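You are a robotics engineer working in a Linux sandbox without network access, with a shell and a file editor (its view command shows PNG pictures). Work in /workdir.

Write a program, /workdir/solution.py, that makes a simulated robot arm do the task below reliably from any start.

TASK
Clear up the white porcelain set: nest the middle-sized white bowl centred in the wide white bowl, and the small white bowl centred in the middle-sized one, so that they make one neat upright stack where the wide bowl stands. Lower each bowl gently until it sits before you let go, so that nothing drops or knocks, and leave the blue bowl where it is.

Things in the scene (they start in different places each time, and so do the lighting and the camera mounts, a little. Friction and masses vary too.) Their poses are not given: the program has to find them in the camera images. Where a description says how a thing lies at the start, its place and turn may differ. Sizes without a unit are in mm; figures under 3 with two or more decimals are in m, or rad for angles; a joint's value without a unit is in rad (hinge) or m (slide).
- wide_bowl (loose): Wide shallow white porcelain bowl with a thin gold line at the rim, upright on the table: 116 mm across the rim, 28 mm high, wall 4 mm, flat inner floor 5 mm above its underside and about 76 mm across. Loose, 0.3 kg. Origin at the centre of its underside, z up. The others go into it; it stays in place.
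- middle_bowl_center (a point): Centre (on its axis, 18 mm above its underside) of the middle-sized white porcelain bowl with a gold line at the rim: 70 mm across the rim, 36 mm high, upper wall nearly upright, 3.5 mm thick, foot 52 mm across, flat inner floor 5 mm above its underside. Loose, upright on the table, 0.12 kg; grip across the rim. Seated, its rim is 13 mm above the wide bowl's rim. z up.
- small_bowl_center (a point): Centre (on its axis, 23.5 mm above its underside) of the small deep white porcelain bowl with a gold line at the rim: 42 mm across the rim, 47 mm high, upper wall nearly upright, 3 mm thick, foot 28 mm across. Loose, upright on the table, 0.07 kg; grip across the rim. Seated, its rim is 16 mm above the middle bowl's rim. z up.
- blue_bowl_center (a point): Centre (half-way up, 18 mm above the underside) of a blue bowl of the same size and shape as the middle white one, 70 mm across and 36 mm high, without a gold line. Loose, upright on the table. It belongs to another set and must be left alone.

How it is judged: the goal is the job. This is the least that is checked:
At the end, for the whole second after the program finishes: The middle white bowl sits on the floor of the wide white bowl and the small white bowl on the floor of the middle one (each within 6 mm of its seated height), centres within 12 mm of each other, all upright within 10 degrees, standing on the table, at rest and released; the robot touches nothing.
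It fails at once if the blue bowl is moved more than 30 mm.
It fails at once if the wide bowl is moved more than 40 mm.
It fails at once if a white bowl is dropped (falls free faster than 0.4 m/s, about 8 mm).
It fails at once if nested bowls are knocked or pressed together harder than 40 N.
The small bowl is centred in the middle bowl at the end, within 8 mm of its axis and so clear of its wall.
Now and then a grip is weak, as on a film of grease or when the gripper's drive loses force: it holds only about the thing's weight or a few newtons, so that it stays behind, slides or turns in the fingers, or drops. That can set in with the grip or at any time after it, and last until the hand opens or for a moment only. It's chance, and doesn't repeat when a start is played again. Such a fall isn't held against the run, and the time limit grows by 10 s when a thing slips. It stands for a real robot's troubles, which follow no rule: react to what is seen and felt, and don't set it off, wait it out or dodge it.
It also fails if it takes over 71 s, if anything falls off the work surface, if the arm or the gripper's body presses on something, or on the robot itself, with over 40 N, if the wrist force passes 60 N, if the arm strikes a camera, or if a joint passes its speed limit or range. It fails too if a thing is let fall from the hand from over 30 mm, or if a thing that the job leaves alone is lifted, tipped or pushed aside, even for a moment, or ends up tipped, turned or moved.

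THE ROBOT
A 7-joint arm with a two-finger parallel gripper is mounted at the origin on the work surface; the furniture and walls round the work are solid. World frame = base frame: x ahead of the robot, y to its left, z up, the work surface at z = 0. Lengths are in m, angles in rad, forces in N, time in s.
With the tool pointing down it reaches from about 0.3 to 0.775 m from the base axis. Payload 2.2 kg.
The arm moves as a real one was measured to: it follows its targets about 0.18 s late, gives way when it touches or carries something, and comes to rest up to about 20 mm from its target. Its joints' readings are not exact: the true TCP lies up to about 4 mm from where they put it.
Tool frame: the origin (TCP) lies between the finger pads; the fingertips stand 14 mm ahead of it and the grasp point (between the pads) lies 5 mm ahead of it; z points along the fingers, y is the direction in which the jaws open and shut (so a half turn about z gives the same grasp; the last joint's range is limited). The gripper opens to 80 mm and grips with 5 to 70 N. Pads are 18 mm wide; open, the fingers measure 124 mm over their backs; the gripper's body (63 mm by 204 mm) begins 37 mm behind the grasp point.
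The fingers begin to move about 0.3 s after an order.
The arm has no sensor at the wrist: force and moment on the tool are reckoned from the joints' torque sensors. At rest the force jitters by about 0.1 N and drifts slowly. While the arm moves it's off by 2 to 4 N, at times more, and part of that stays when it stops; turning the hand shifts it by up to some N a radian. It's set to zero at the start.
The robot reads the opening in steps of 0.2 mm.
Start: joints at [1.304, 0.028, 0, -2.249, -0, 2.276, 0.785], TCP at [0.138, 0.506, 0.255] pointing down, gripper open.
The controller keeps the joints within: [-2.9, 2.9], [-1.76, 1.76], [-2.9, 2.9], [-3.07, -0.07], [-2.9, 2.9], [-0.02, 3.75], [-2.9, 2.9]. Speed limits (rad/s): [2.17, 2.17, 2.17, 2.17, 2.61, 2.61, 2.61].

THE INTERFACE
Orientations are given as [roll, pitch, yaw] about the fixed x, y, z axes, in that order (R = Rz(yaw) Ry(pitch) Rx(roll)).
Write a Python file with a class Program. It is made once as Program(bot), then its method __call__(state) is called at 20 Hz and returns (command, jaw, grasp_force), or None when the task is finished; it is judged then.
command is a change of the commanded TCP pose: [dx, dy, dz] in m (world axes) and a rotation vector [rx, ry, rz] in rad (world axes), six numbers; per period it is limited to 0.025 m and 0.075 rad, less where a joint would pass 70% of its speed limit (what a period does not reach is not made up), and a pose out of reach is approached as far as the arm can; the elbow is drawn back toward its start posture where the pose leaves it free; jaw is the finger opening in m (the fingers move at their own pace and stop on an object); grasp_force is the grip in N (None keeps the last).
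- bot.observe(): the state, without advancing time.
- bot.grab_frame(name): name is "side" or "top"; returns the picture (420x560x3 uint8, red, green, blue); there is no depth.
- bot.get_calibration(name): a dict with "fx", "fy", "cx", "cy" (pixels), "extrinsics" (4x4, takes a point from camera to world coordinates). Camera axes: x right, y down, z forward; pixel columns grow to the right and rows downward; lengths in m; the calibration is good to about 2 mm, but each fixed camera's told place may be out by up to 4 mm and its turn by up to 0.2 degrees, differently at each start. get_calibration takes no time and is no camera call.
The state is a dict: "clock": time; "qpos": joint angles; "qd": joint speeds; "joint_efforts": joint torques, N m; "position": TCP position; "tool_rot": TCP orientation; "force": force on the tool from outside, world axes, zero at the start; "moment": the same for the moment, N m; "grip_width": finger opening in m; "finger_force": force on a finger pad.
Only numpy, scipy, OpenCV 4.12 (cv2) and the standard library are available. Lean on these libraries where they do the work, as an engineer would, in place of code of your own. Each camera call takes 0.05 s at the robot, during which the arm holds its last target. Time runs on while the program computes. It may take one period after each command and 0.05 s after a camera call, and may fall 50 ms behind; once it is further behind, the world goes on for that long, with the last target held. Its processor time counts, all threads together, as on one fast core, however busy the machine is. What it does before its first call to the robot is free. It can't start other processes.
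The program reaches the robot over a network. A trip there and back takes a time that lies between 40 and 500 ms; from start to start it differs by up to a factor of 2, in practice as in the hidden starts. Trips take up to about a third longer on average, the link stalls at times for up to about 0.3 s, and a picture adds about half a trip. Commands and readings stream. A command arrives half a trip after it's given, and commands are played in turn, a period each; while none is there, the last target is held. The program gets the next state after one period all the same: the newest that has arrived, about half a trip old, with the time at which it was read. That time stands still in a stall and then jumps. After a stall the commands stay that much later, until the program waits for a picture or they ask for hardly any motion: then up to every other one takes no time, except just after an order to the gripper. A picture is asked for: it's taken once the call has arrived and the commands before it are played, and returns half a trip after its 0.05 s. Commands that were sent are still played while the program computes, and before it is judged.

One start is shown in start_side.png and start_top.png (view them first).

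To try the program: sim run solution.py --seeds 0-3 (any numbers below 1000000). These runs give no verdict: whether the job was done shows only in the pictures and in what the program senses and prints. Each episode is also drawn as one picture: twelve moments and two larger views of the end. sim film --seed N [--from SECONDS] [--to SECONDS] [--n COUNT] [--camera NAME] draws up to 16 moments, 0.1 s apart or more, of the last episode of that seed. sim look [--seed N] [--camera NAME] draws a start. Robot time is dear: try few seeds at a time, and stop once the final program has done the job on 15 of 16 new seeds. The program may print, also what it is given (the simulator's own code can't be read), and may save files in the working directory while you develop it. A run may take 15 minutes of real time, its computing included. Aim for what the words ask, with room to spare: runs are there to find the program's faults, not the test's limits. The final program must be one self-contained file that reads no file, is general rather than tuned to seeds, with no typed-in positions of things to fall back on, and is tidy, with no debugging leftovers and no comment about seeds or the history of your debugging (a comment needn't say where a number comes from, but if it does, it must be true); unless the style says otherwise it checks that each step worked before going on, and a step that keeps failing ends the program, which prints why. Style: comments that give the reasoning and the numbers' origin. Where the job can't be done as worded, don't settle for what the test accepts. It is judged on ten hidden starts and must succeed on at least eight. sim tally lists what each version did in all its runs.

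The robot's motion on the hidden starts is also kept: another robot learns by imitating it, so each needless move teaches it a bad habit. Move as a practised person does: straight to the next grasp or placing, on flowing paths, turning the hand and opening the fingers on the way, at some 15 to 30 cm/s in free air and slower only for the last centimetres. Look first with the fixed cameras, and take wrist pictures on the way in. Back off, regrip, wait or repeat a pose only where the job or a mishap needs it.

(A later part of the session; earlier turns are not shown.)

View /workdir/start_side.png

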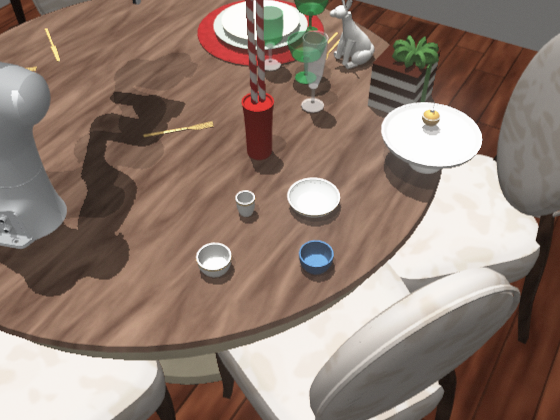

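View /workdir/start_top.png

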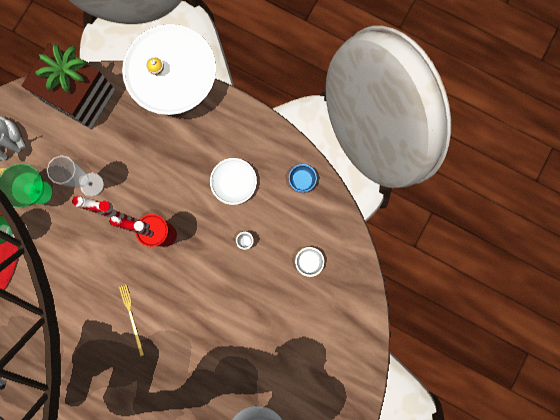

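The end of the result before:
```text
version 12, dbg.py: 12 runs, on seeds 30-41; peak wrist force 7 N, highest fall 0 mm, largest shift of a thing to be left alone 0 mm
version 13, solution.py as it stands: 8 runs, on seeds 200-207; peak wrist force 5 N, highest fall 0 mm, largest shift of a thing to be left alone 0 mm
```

```bash
cd /workdir && cat solution_with_notes.py dbg_tail.py > dbg.py && sim run dbg.py --seeds 201 | cut -c1-170
```

```text
seed 201: ran (17.45 s, 0.29 s of it while the program computed)
  peaks (forces smoothed over 0.04 s; joint_speed as a share of its limit): {'wrist_N': 3.87, 'joint_speed': 0.56}
  printed:
    0.3 0 survey [3.5 3.3] [487.7 222.4] [880.5 192.2]
    0.3 0 plan [0.0, 0.0, 0.0, 0.0] [ 64.5 131. ]
    4.7 80 fingers 0.5
    4.7 80 shift [1.2 8.6] [1.7 1.6] | err [-2.9  5.8  3.9] off [0.2 3.  4.5] F [-1.3  3.6  2.7] w 79.9
    4.95 85 entry | err [-1.9 14.1 14.9] off [ 1.5 -1.9  2.7] F [-1.5  3.6  2.1] w 79.9
    4.95 85 down | err [-1.9 14.1 14.9] off [ 1.5 -1.9  2.7] F [-1.5  3.6  2.1] w 79.9
    5.49 96 close | err [-1.7  0.4  3.7] off [ 2.4 -1.9  2.7] F [-2.3  4.1  3. ] w 79.9
    6.05 107 closed | err [-1.9  0.1  0.2] off [ 2.4 -1.9  2.7] F [-1.7  4.1  0.7] w 68.3
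    7.95 145 near [489.5 -33.   45.2   0.    0. ] | err [ 1.3  0.2 24.7] off [ 6.2 -0.9  2.7] F [ 0.4  3.7 -0.7] w 68.3
    8.94 165 touch -0.1 2.5 | err [2.2 0.1 4.4] off [ 1.8 -1.6  2.7] F [0.2 1.2 2.6] w 68.3
    9.71 173 released | err [ 2.5 -0.1  0.6] off [ 1.8 -1.6  2.7] F [0.9 1.  2.4] w 79.2
    9.71 173 gold middle [494.7 -25.1] 0.126
    9.71 173 shift2 [2.7 8.6] | err [ 2.5 -0.1  0.6] off [ 1.8 -1.6  2.7] F [0.9 1.  2.4] w 79.2
    9.71 173 plan [0.0, 0.0, 0.0, 0.0] [99.4 50. ]
    10.96 198 entry | err [-6.1  3.8 21.6] off [-1.4 -1.   1. ] F [-0.   1.2  1.5] w 64.0
    10.96 198 down | err [-6.1  3.8 21.6] off [-1.4 -1.   1. ] F [-0.   1.2  1.5] w 64.0
    11.4 207 close | err [-3.5  1.6  2.2] off [ 1.2 -1.8  1.6] F [0.5 1.3 1.8] w 64.0
    12.11 221 closed | err [ 1.1  0.1 -1.3] off [ 1.2 -1.8  1.6] F [0.6 3.2 0.5] w 40.9
    13.56 250 near [492.  -33.6  59.7   0.    0. ] | err [-4.2  2.4 15.5] off [ 1.1 -3.6  1.6] F [0.9 0.7 2.7] w 40.9
    14.41 267 touch -0.1 1.1 | err [0.8 0.1 2.6] off [ 1.7 -4.7  1.6] F [0.7 0.2 3.9] w 40.9
    14.86 276 released | err [1.  0.  0.9] off [ 1.7 -4.7  1.6] F [0.9 0.3 3.1] w 44.3
    16.05 294 gold wide [0. 0.] 95 | err [-2.9  0.1  0.5] off [-0.6 -4.1  1.5] F [2.1 2.7 0.9] w 64.0
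    16.05 294 gold middle [494.7 -25.1] 0.127
    16.05 294 gold small [495.7 -26.1] 0.112
    The three white bowls are stacked.
    log/r_1799223030872.pkl delay 7 final [ 4.  -0.5  5. ] [ 1. -1.  5.]
seed 201 drawn, picture: /workdir/pics/film_61_201.png
1 run
```

```bash
cd /workdir && sim run solution.py --seeds 208-215 | tee fin2.txt | sed 's/(forces smoothed.*limit)//' | grep -v printed | cut -c1-200; sim tally | tail -3
```

```text
seed 208: ran (20.55 s, 0.47 s of it while the program computed)
  peaks : {'wrist_N': 3.46, 'joint_speed': 0.53}
    Stacked. The middle bowl is seen 2.2 mm off centre, the small one 0.7 mm.
seed 209: ran (19.07 s, 0.37 s of it while the program computed)
  peaks : {'wrist_N': 4.19, 'joint_speed': 0.55}
    Stacked. The middle bowl is seen 2.1 mm off centre, the small one 1.1 mm.
seed 210: ran (19.52 s, 0.55 s of it while the program computed)
  peaks : {'wrist_N': 3.2, 'joint_speed': 0.46}
    Stacked. The middle bowl is seen 1.5 mm off centre, the small one 2.1 mm.
seed 211: ran (19.48 s, 0.41 s of it while the program computed)
  peaks : {'wrist_N': 6.66, 'joint_speed': 0.53}
    Stacked. The middle bowl is seen 4.0 mm off centre, the small one 2.0 mm.
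seed 212: ran (25.53 s, 0.52 s of it while the program computed)
  peaks : {'wrist_N': 3.1, 'joint_speed': 0.51}
    Mishap: the middle bowl slipped out of the fingers
    Stacked. The middle bowl is seen 1.1 mm off centre, the small one 2.2 mm.
seed 213: ran (24.14 s, 0.33 s of it while the program computed)
  peaks : {'wrist_N': 3.42, 'joint_speed': 0.5}
    Stacked. The middle bowl is seen 3.6 mm off centre, the small one 2.7 mm.
seed 214: ran (19.52 s, 0.31 s of it while the program computed)
  peaks : {'wrist_N': 5.88, 'joint_speed': 0.47}
    Stacked. The middle bowl is seen 2.7 mm off centre, the small one 1.0 mm.
seed 215: ran (18.7 s, 0.32 s of it while the program computed)
  peaks : {'wrist_N': 3.25, 'joint_speed': 0.57}
    Stacked. The middle bowl is seen 1.6 mm off centre, the small one 2.2 mm.
seed 208 drawn, picture: /workdir/pics/film_69_208.png
seed 209 drawn, picture: /workdir/pics/film_69_209.png
seed 210 drawn, picture: /workdir/pics/film_69_210.png
seed 211 drawn, picture: /workdir/pics/film_69_211.png
seed 212 drawn, picture: /workdir/pics/film_69_212.png
seed 213 drawn, picture: /workdir/pics/film_69_213.png
seed 214 drawn, picture: /workdir/pics/film_69_214.png
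seed 215 drawn, picture: /workdir/pics/film_69_215.png
8 run
version 11, inj.py: 3 runs, on seeds 25-27; peak wrist force 4 N, highest fall 17 mm, largest shift of a thing to be left alone 1 mm
version 12, dbg.py: 13 runs, on seeds 30-41,201; peak wrist force 7 N, highest fall 0 mm, largest shift of a thing to be left alone 0 mm
version 13, solution.py as it stands: 16 runs, on seeds 200-215; peak wrist force 7 N, highest fall 0 mm, largest shift of a thing to be left alone 0 mm
```

```bash
cd /workdir && python3 - <<'E'
import cv2,numpy as np
T=[]
for s in range(200,216):
    im=cv2.imread(f'pics/film_{60 if s<208 else 69}_{s}.png')[675:,600:]
    c=cv2.resize(im[150:330,170:370],None,fx=2,fy=2,interpolation=cv2.INTER_CUBIC)
    cv2.putText(c,str(s),(5,22),0,.7,(0,255,255),2);T.append(c)
cv2.imwrite('ends.png',np.vstack([np.hstack(T[i:i+4]) for i in range(0,16,4)]))
E
```

View /workdir/ends.png

View /workdir/pics/film_69_213.png

View /workdir/pics/film_69_212.png

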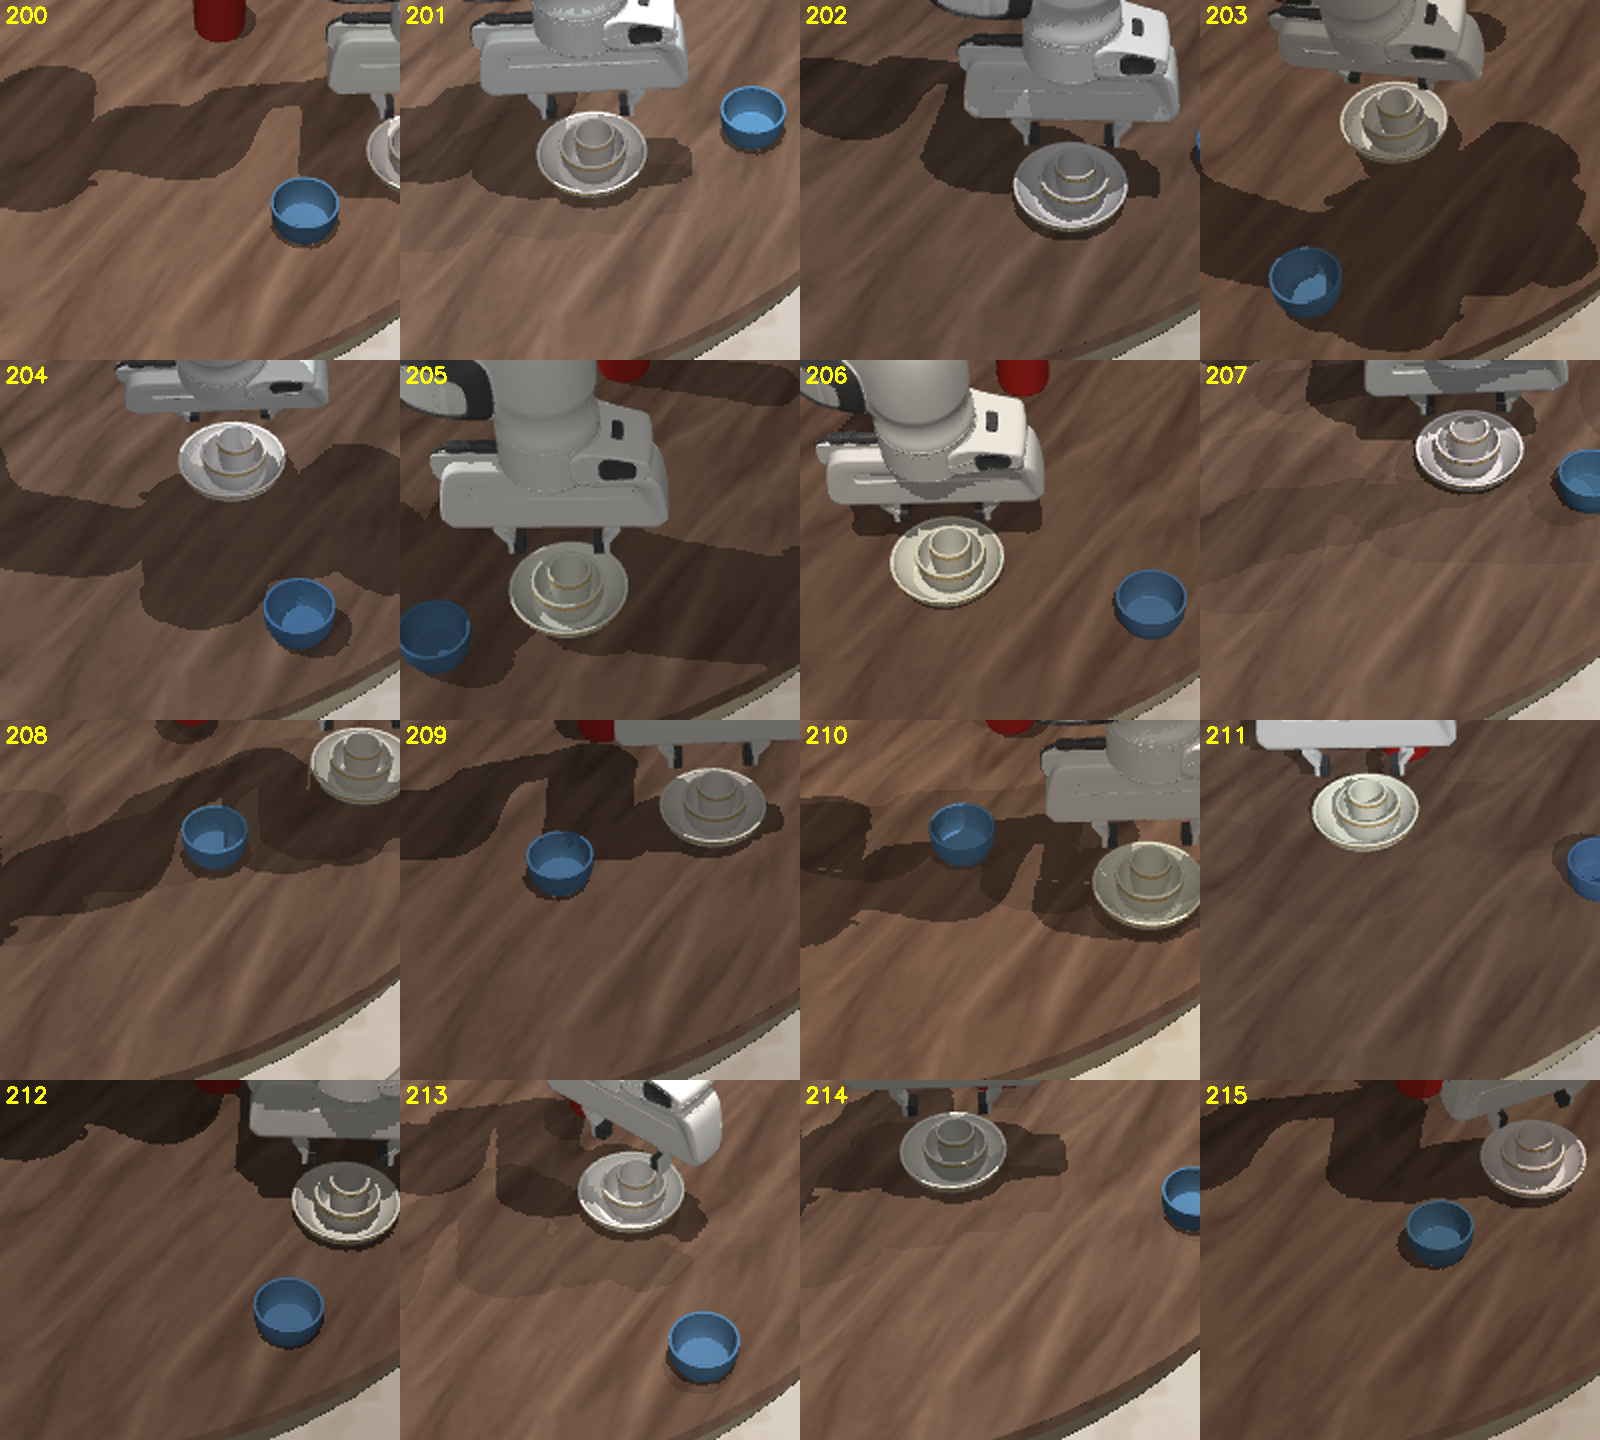

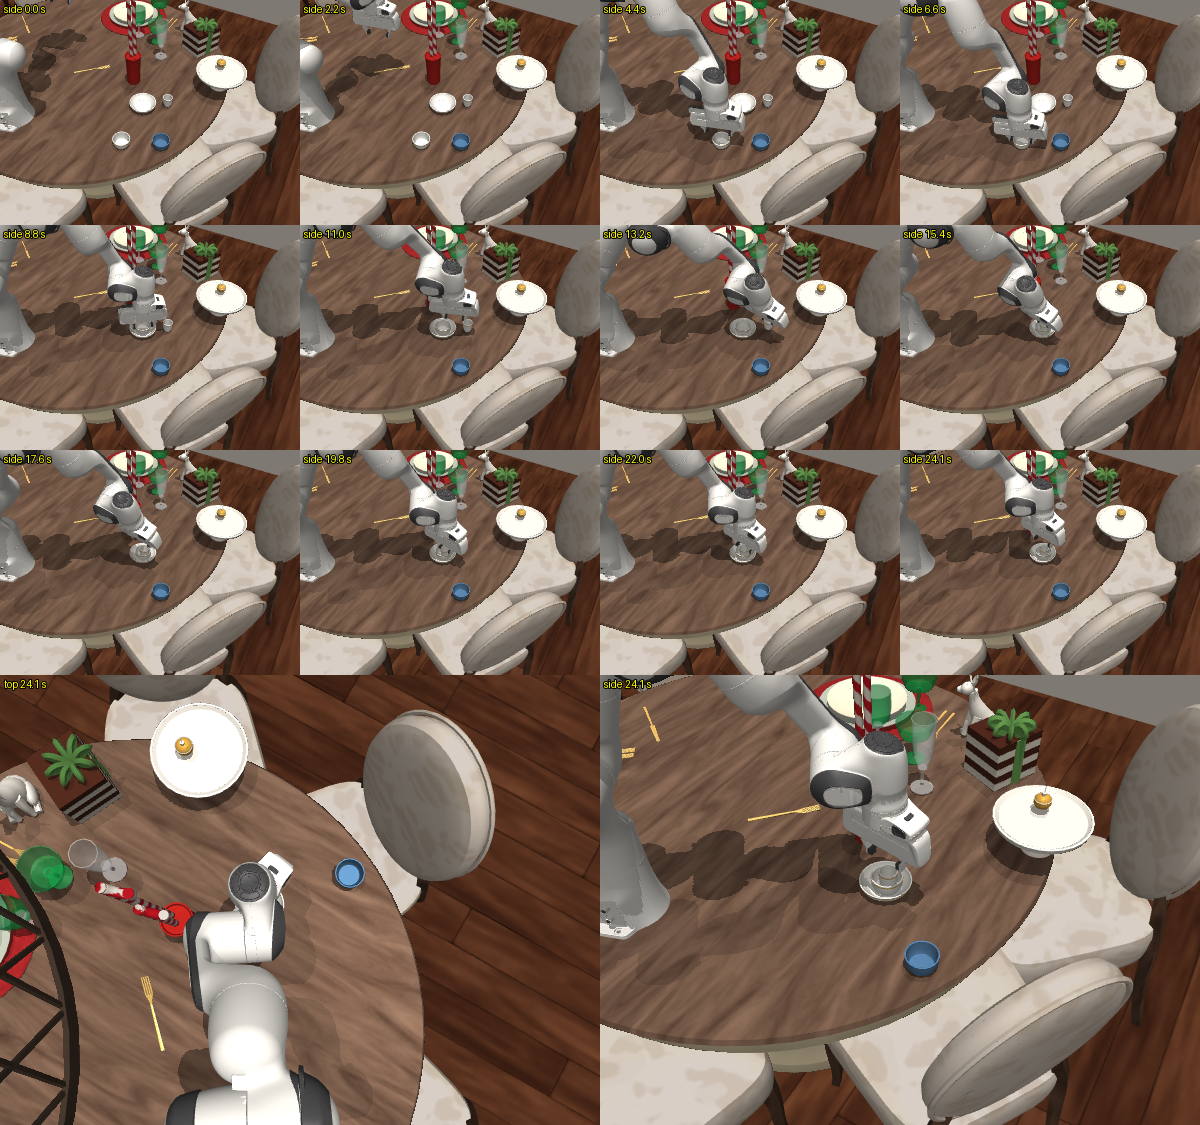

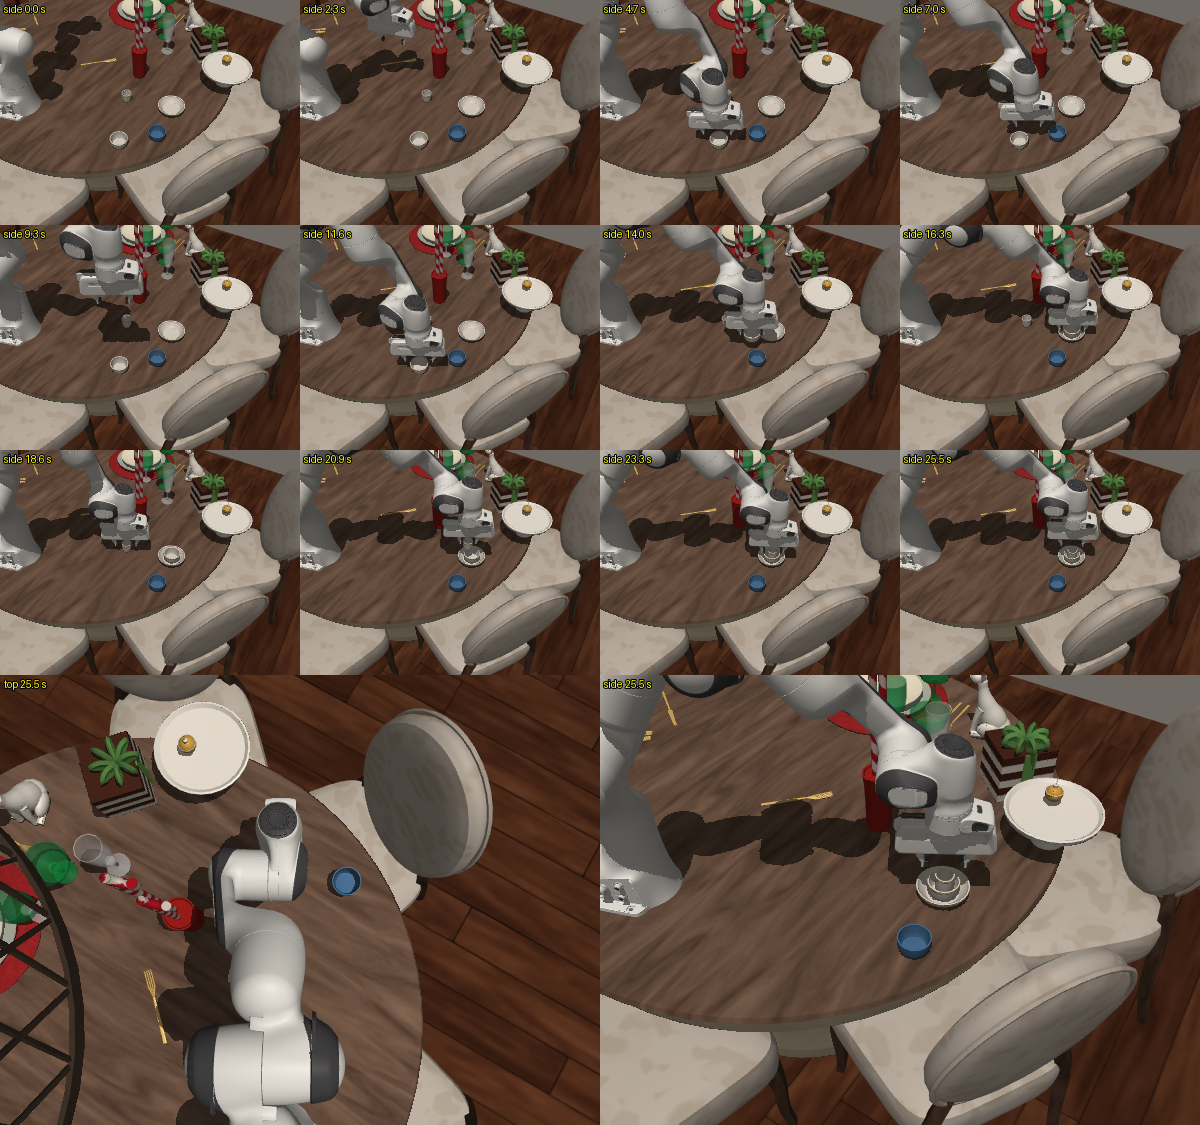

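View /workdir/pics/film_60_200.png

View /workdir/pics/film_60_206.png

```bash
cd /workdir && grep -nE "open\(|import |print\(" solution.py; wc -l solution.py; sim tally | tail -1
```

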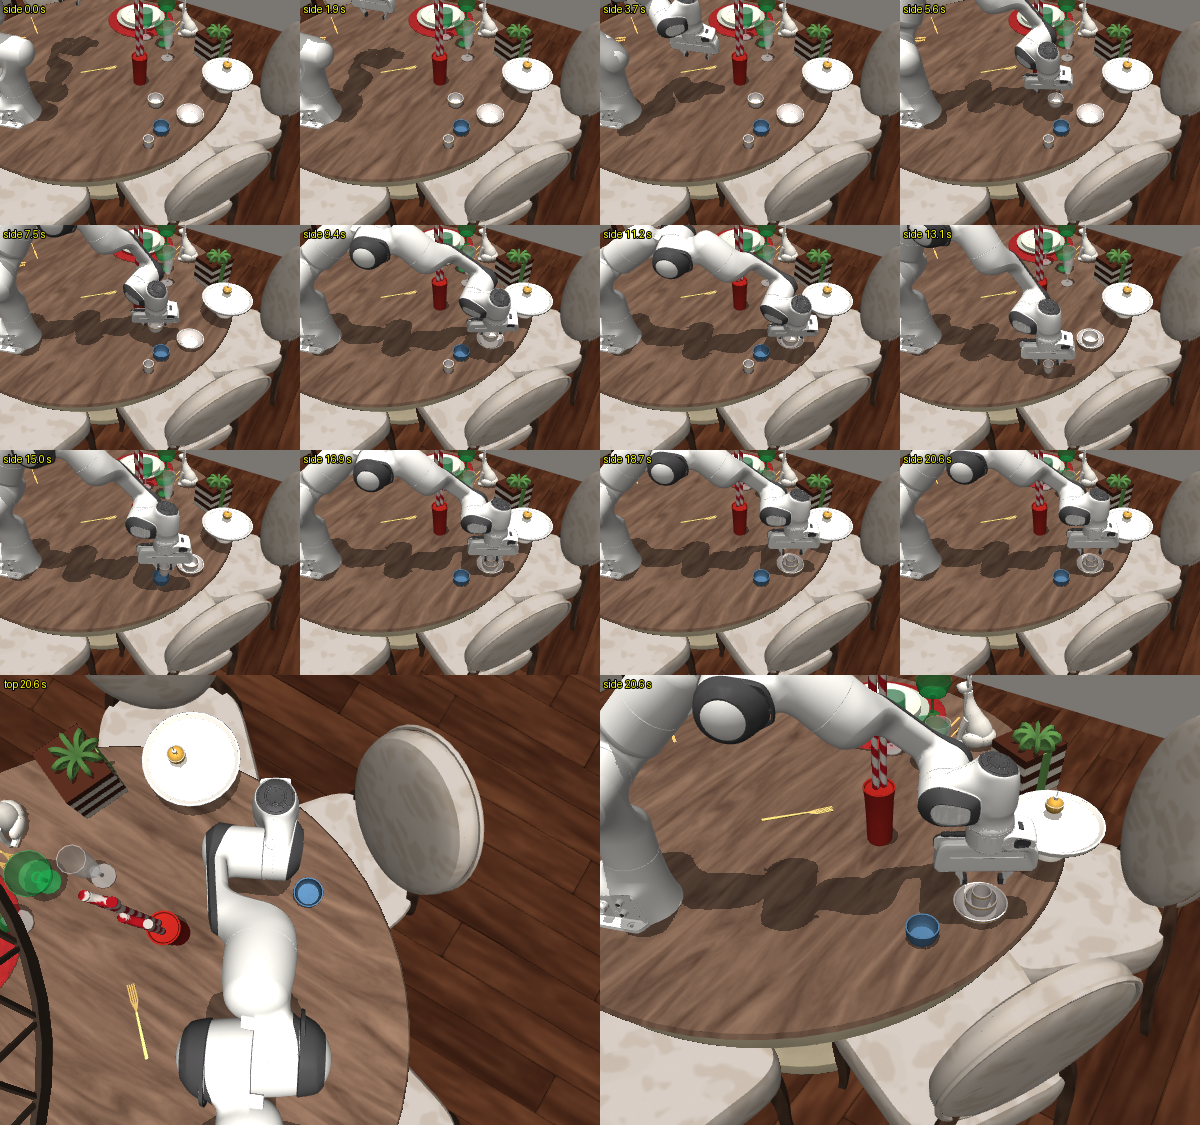

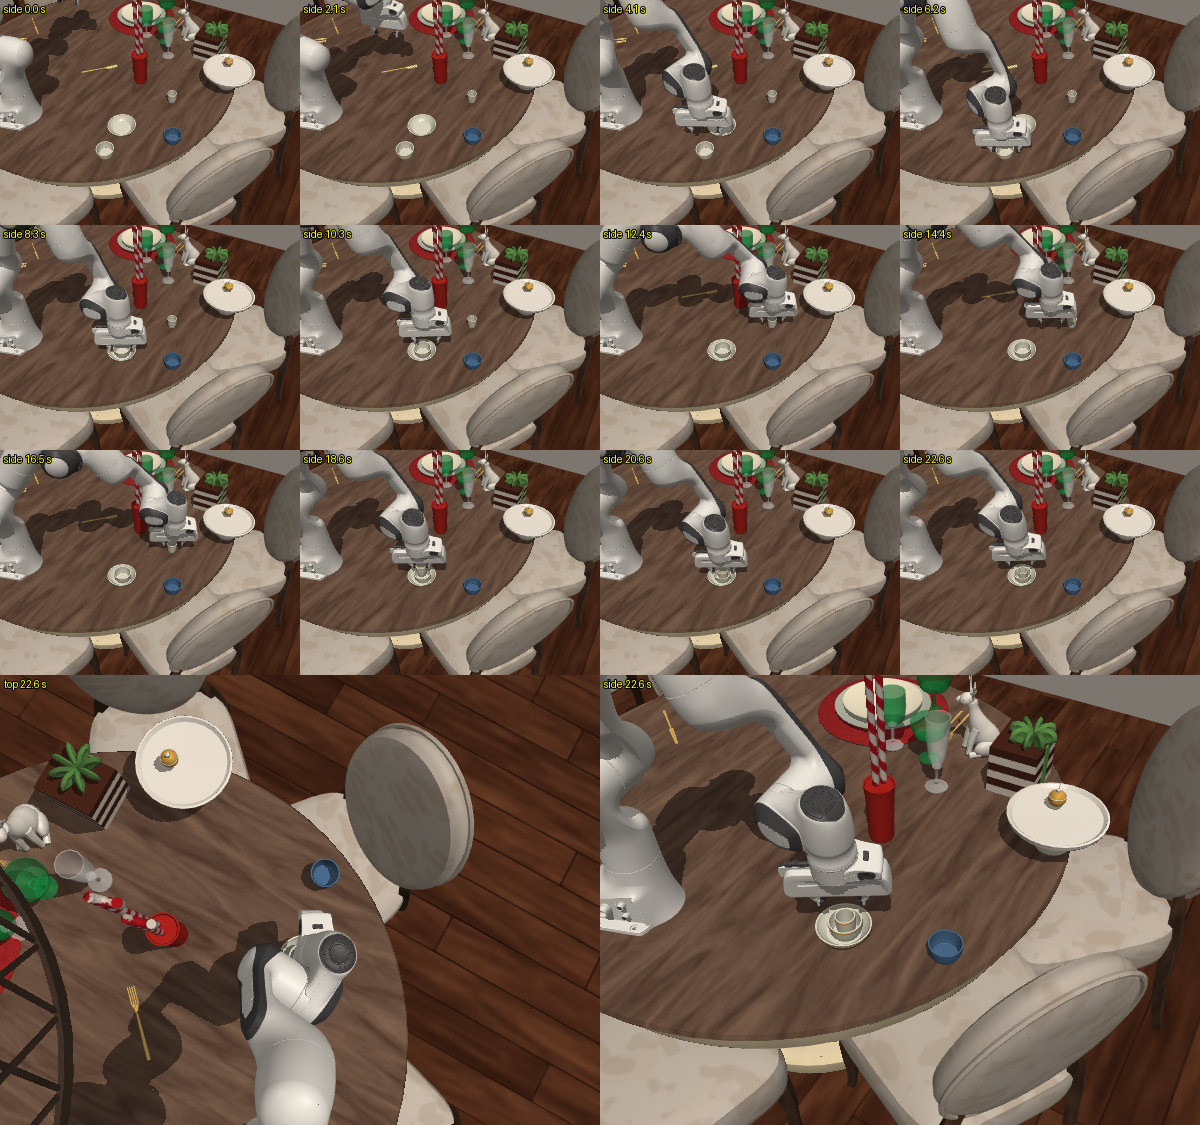

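```text
8:from collections import namedtuple
10:import cv2
11:import numpy as np
12:from scipy.interpolate import make_interp_spline
13:from scipy.spatial.transform import Rotation
433:            print("Stopped:", reason)
447:                print("Mishap:", mishap)
453:                print(f"Stacked. The middle bowl is seen {1000 * self.apart(MIDDLE, WIDE):.1f} mm off centre, "
744 solution.py
version 13, solution.py as it stands: 16 runs, on seeds 200-215; peak wrist force 7 N, highest fall 0 mm, largest shift of a thing to be left alone 0 mm
```

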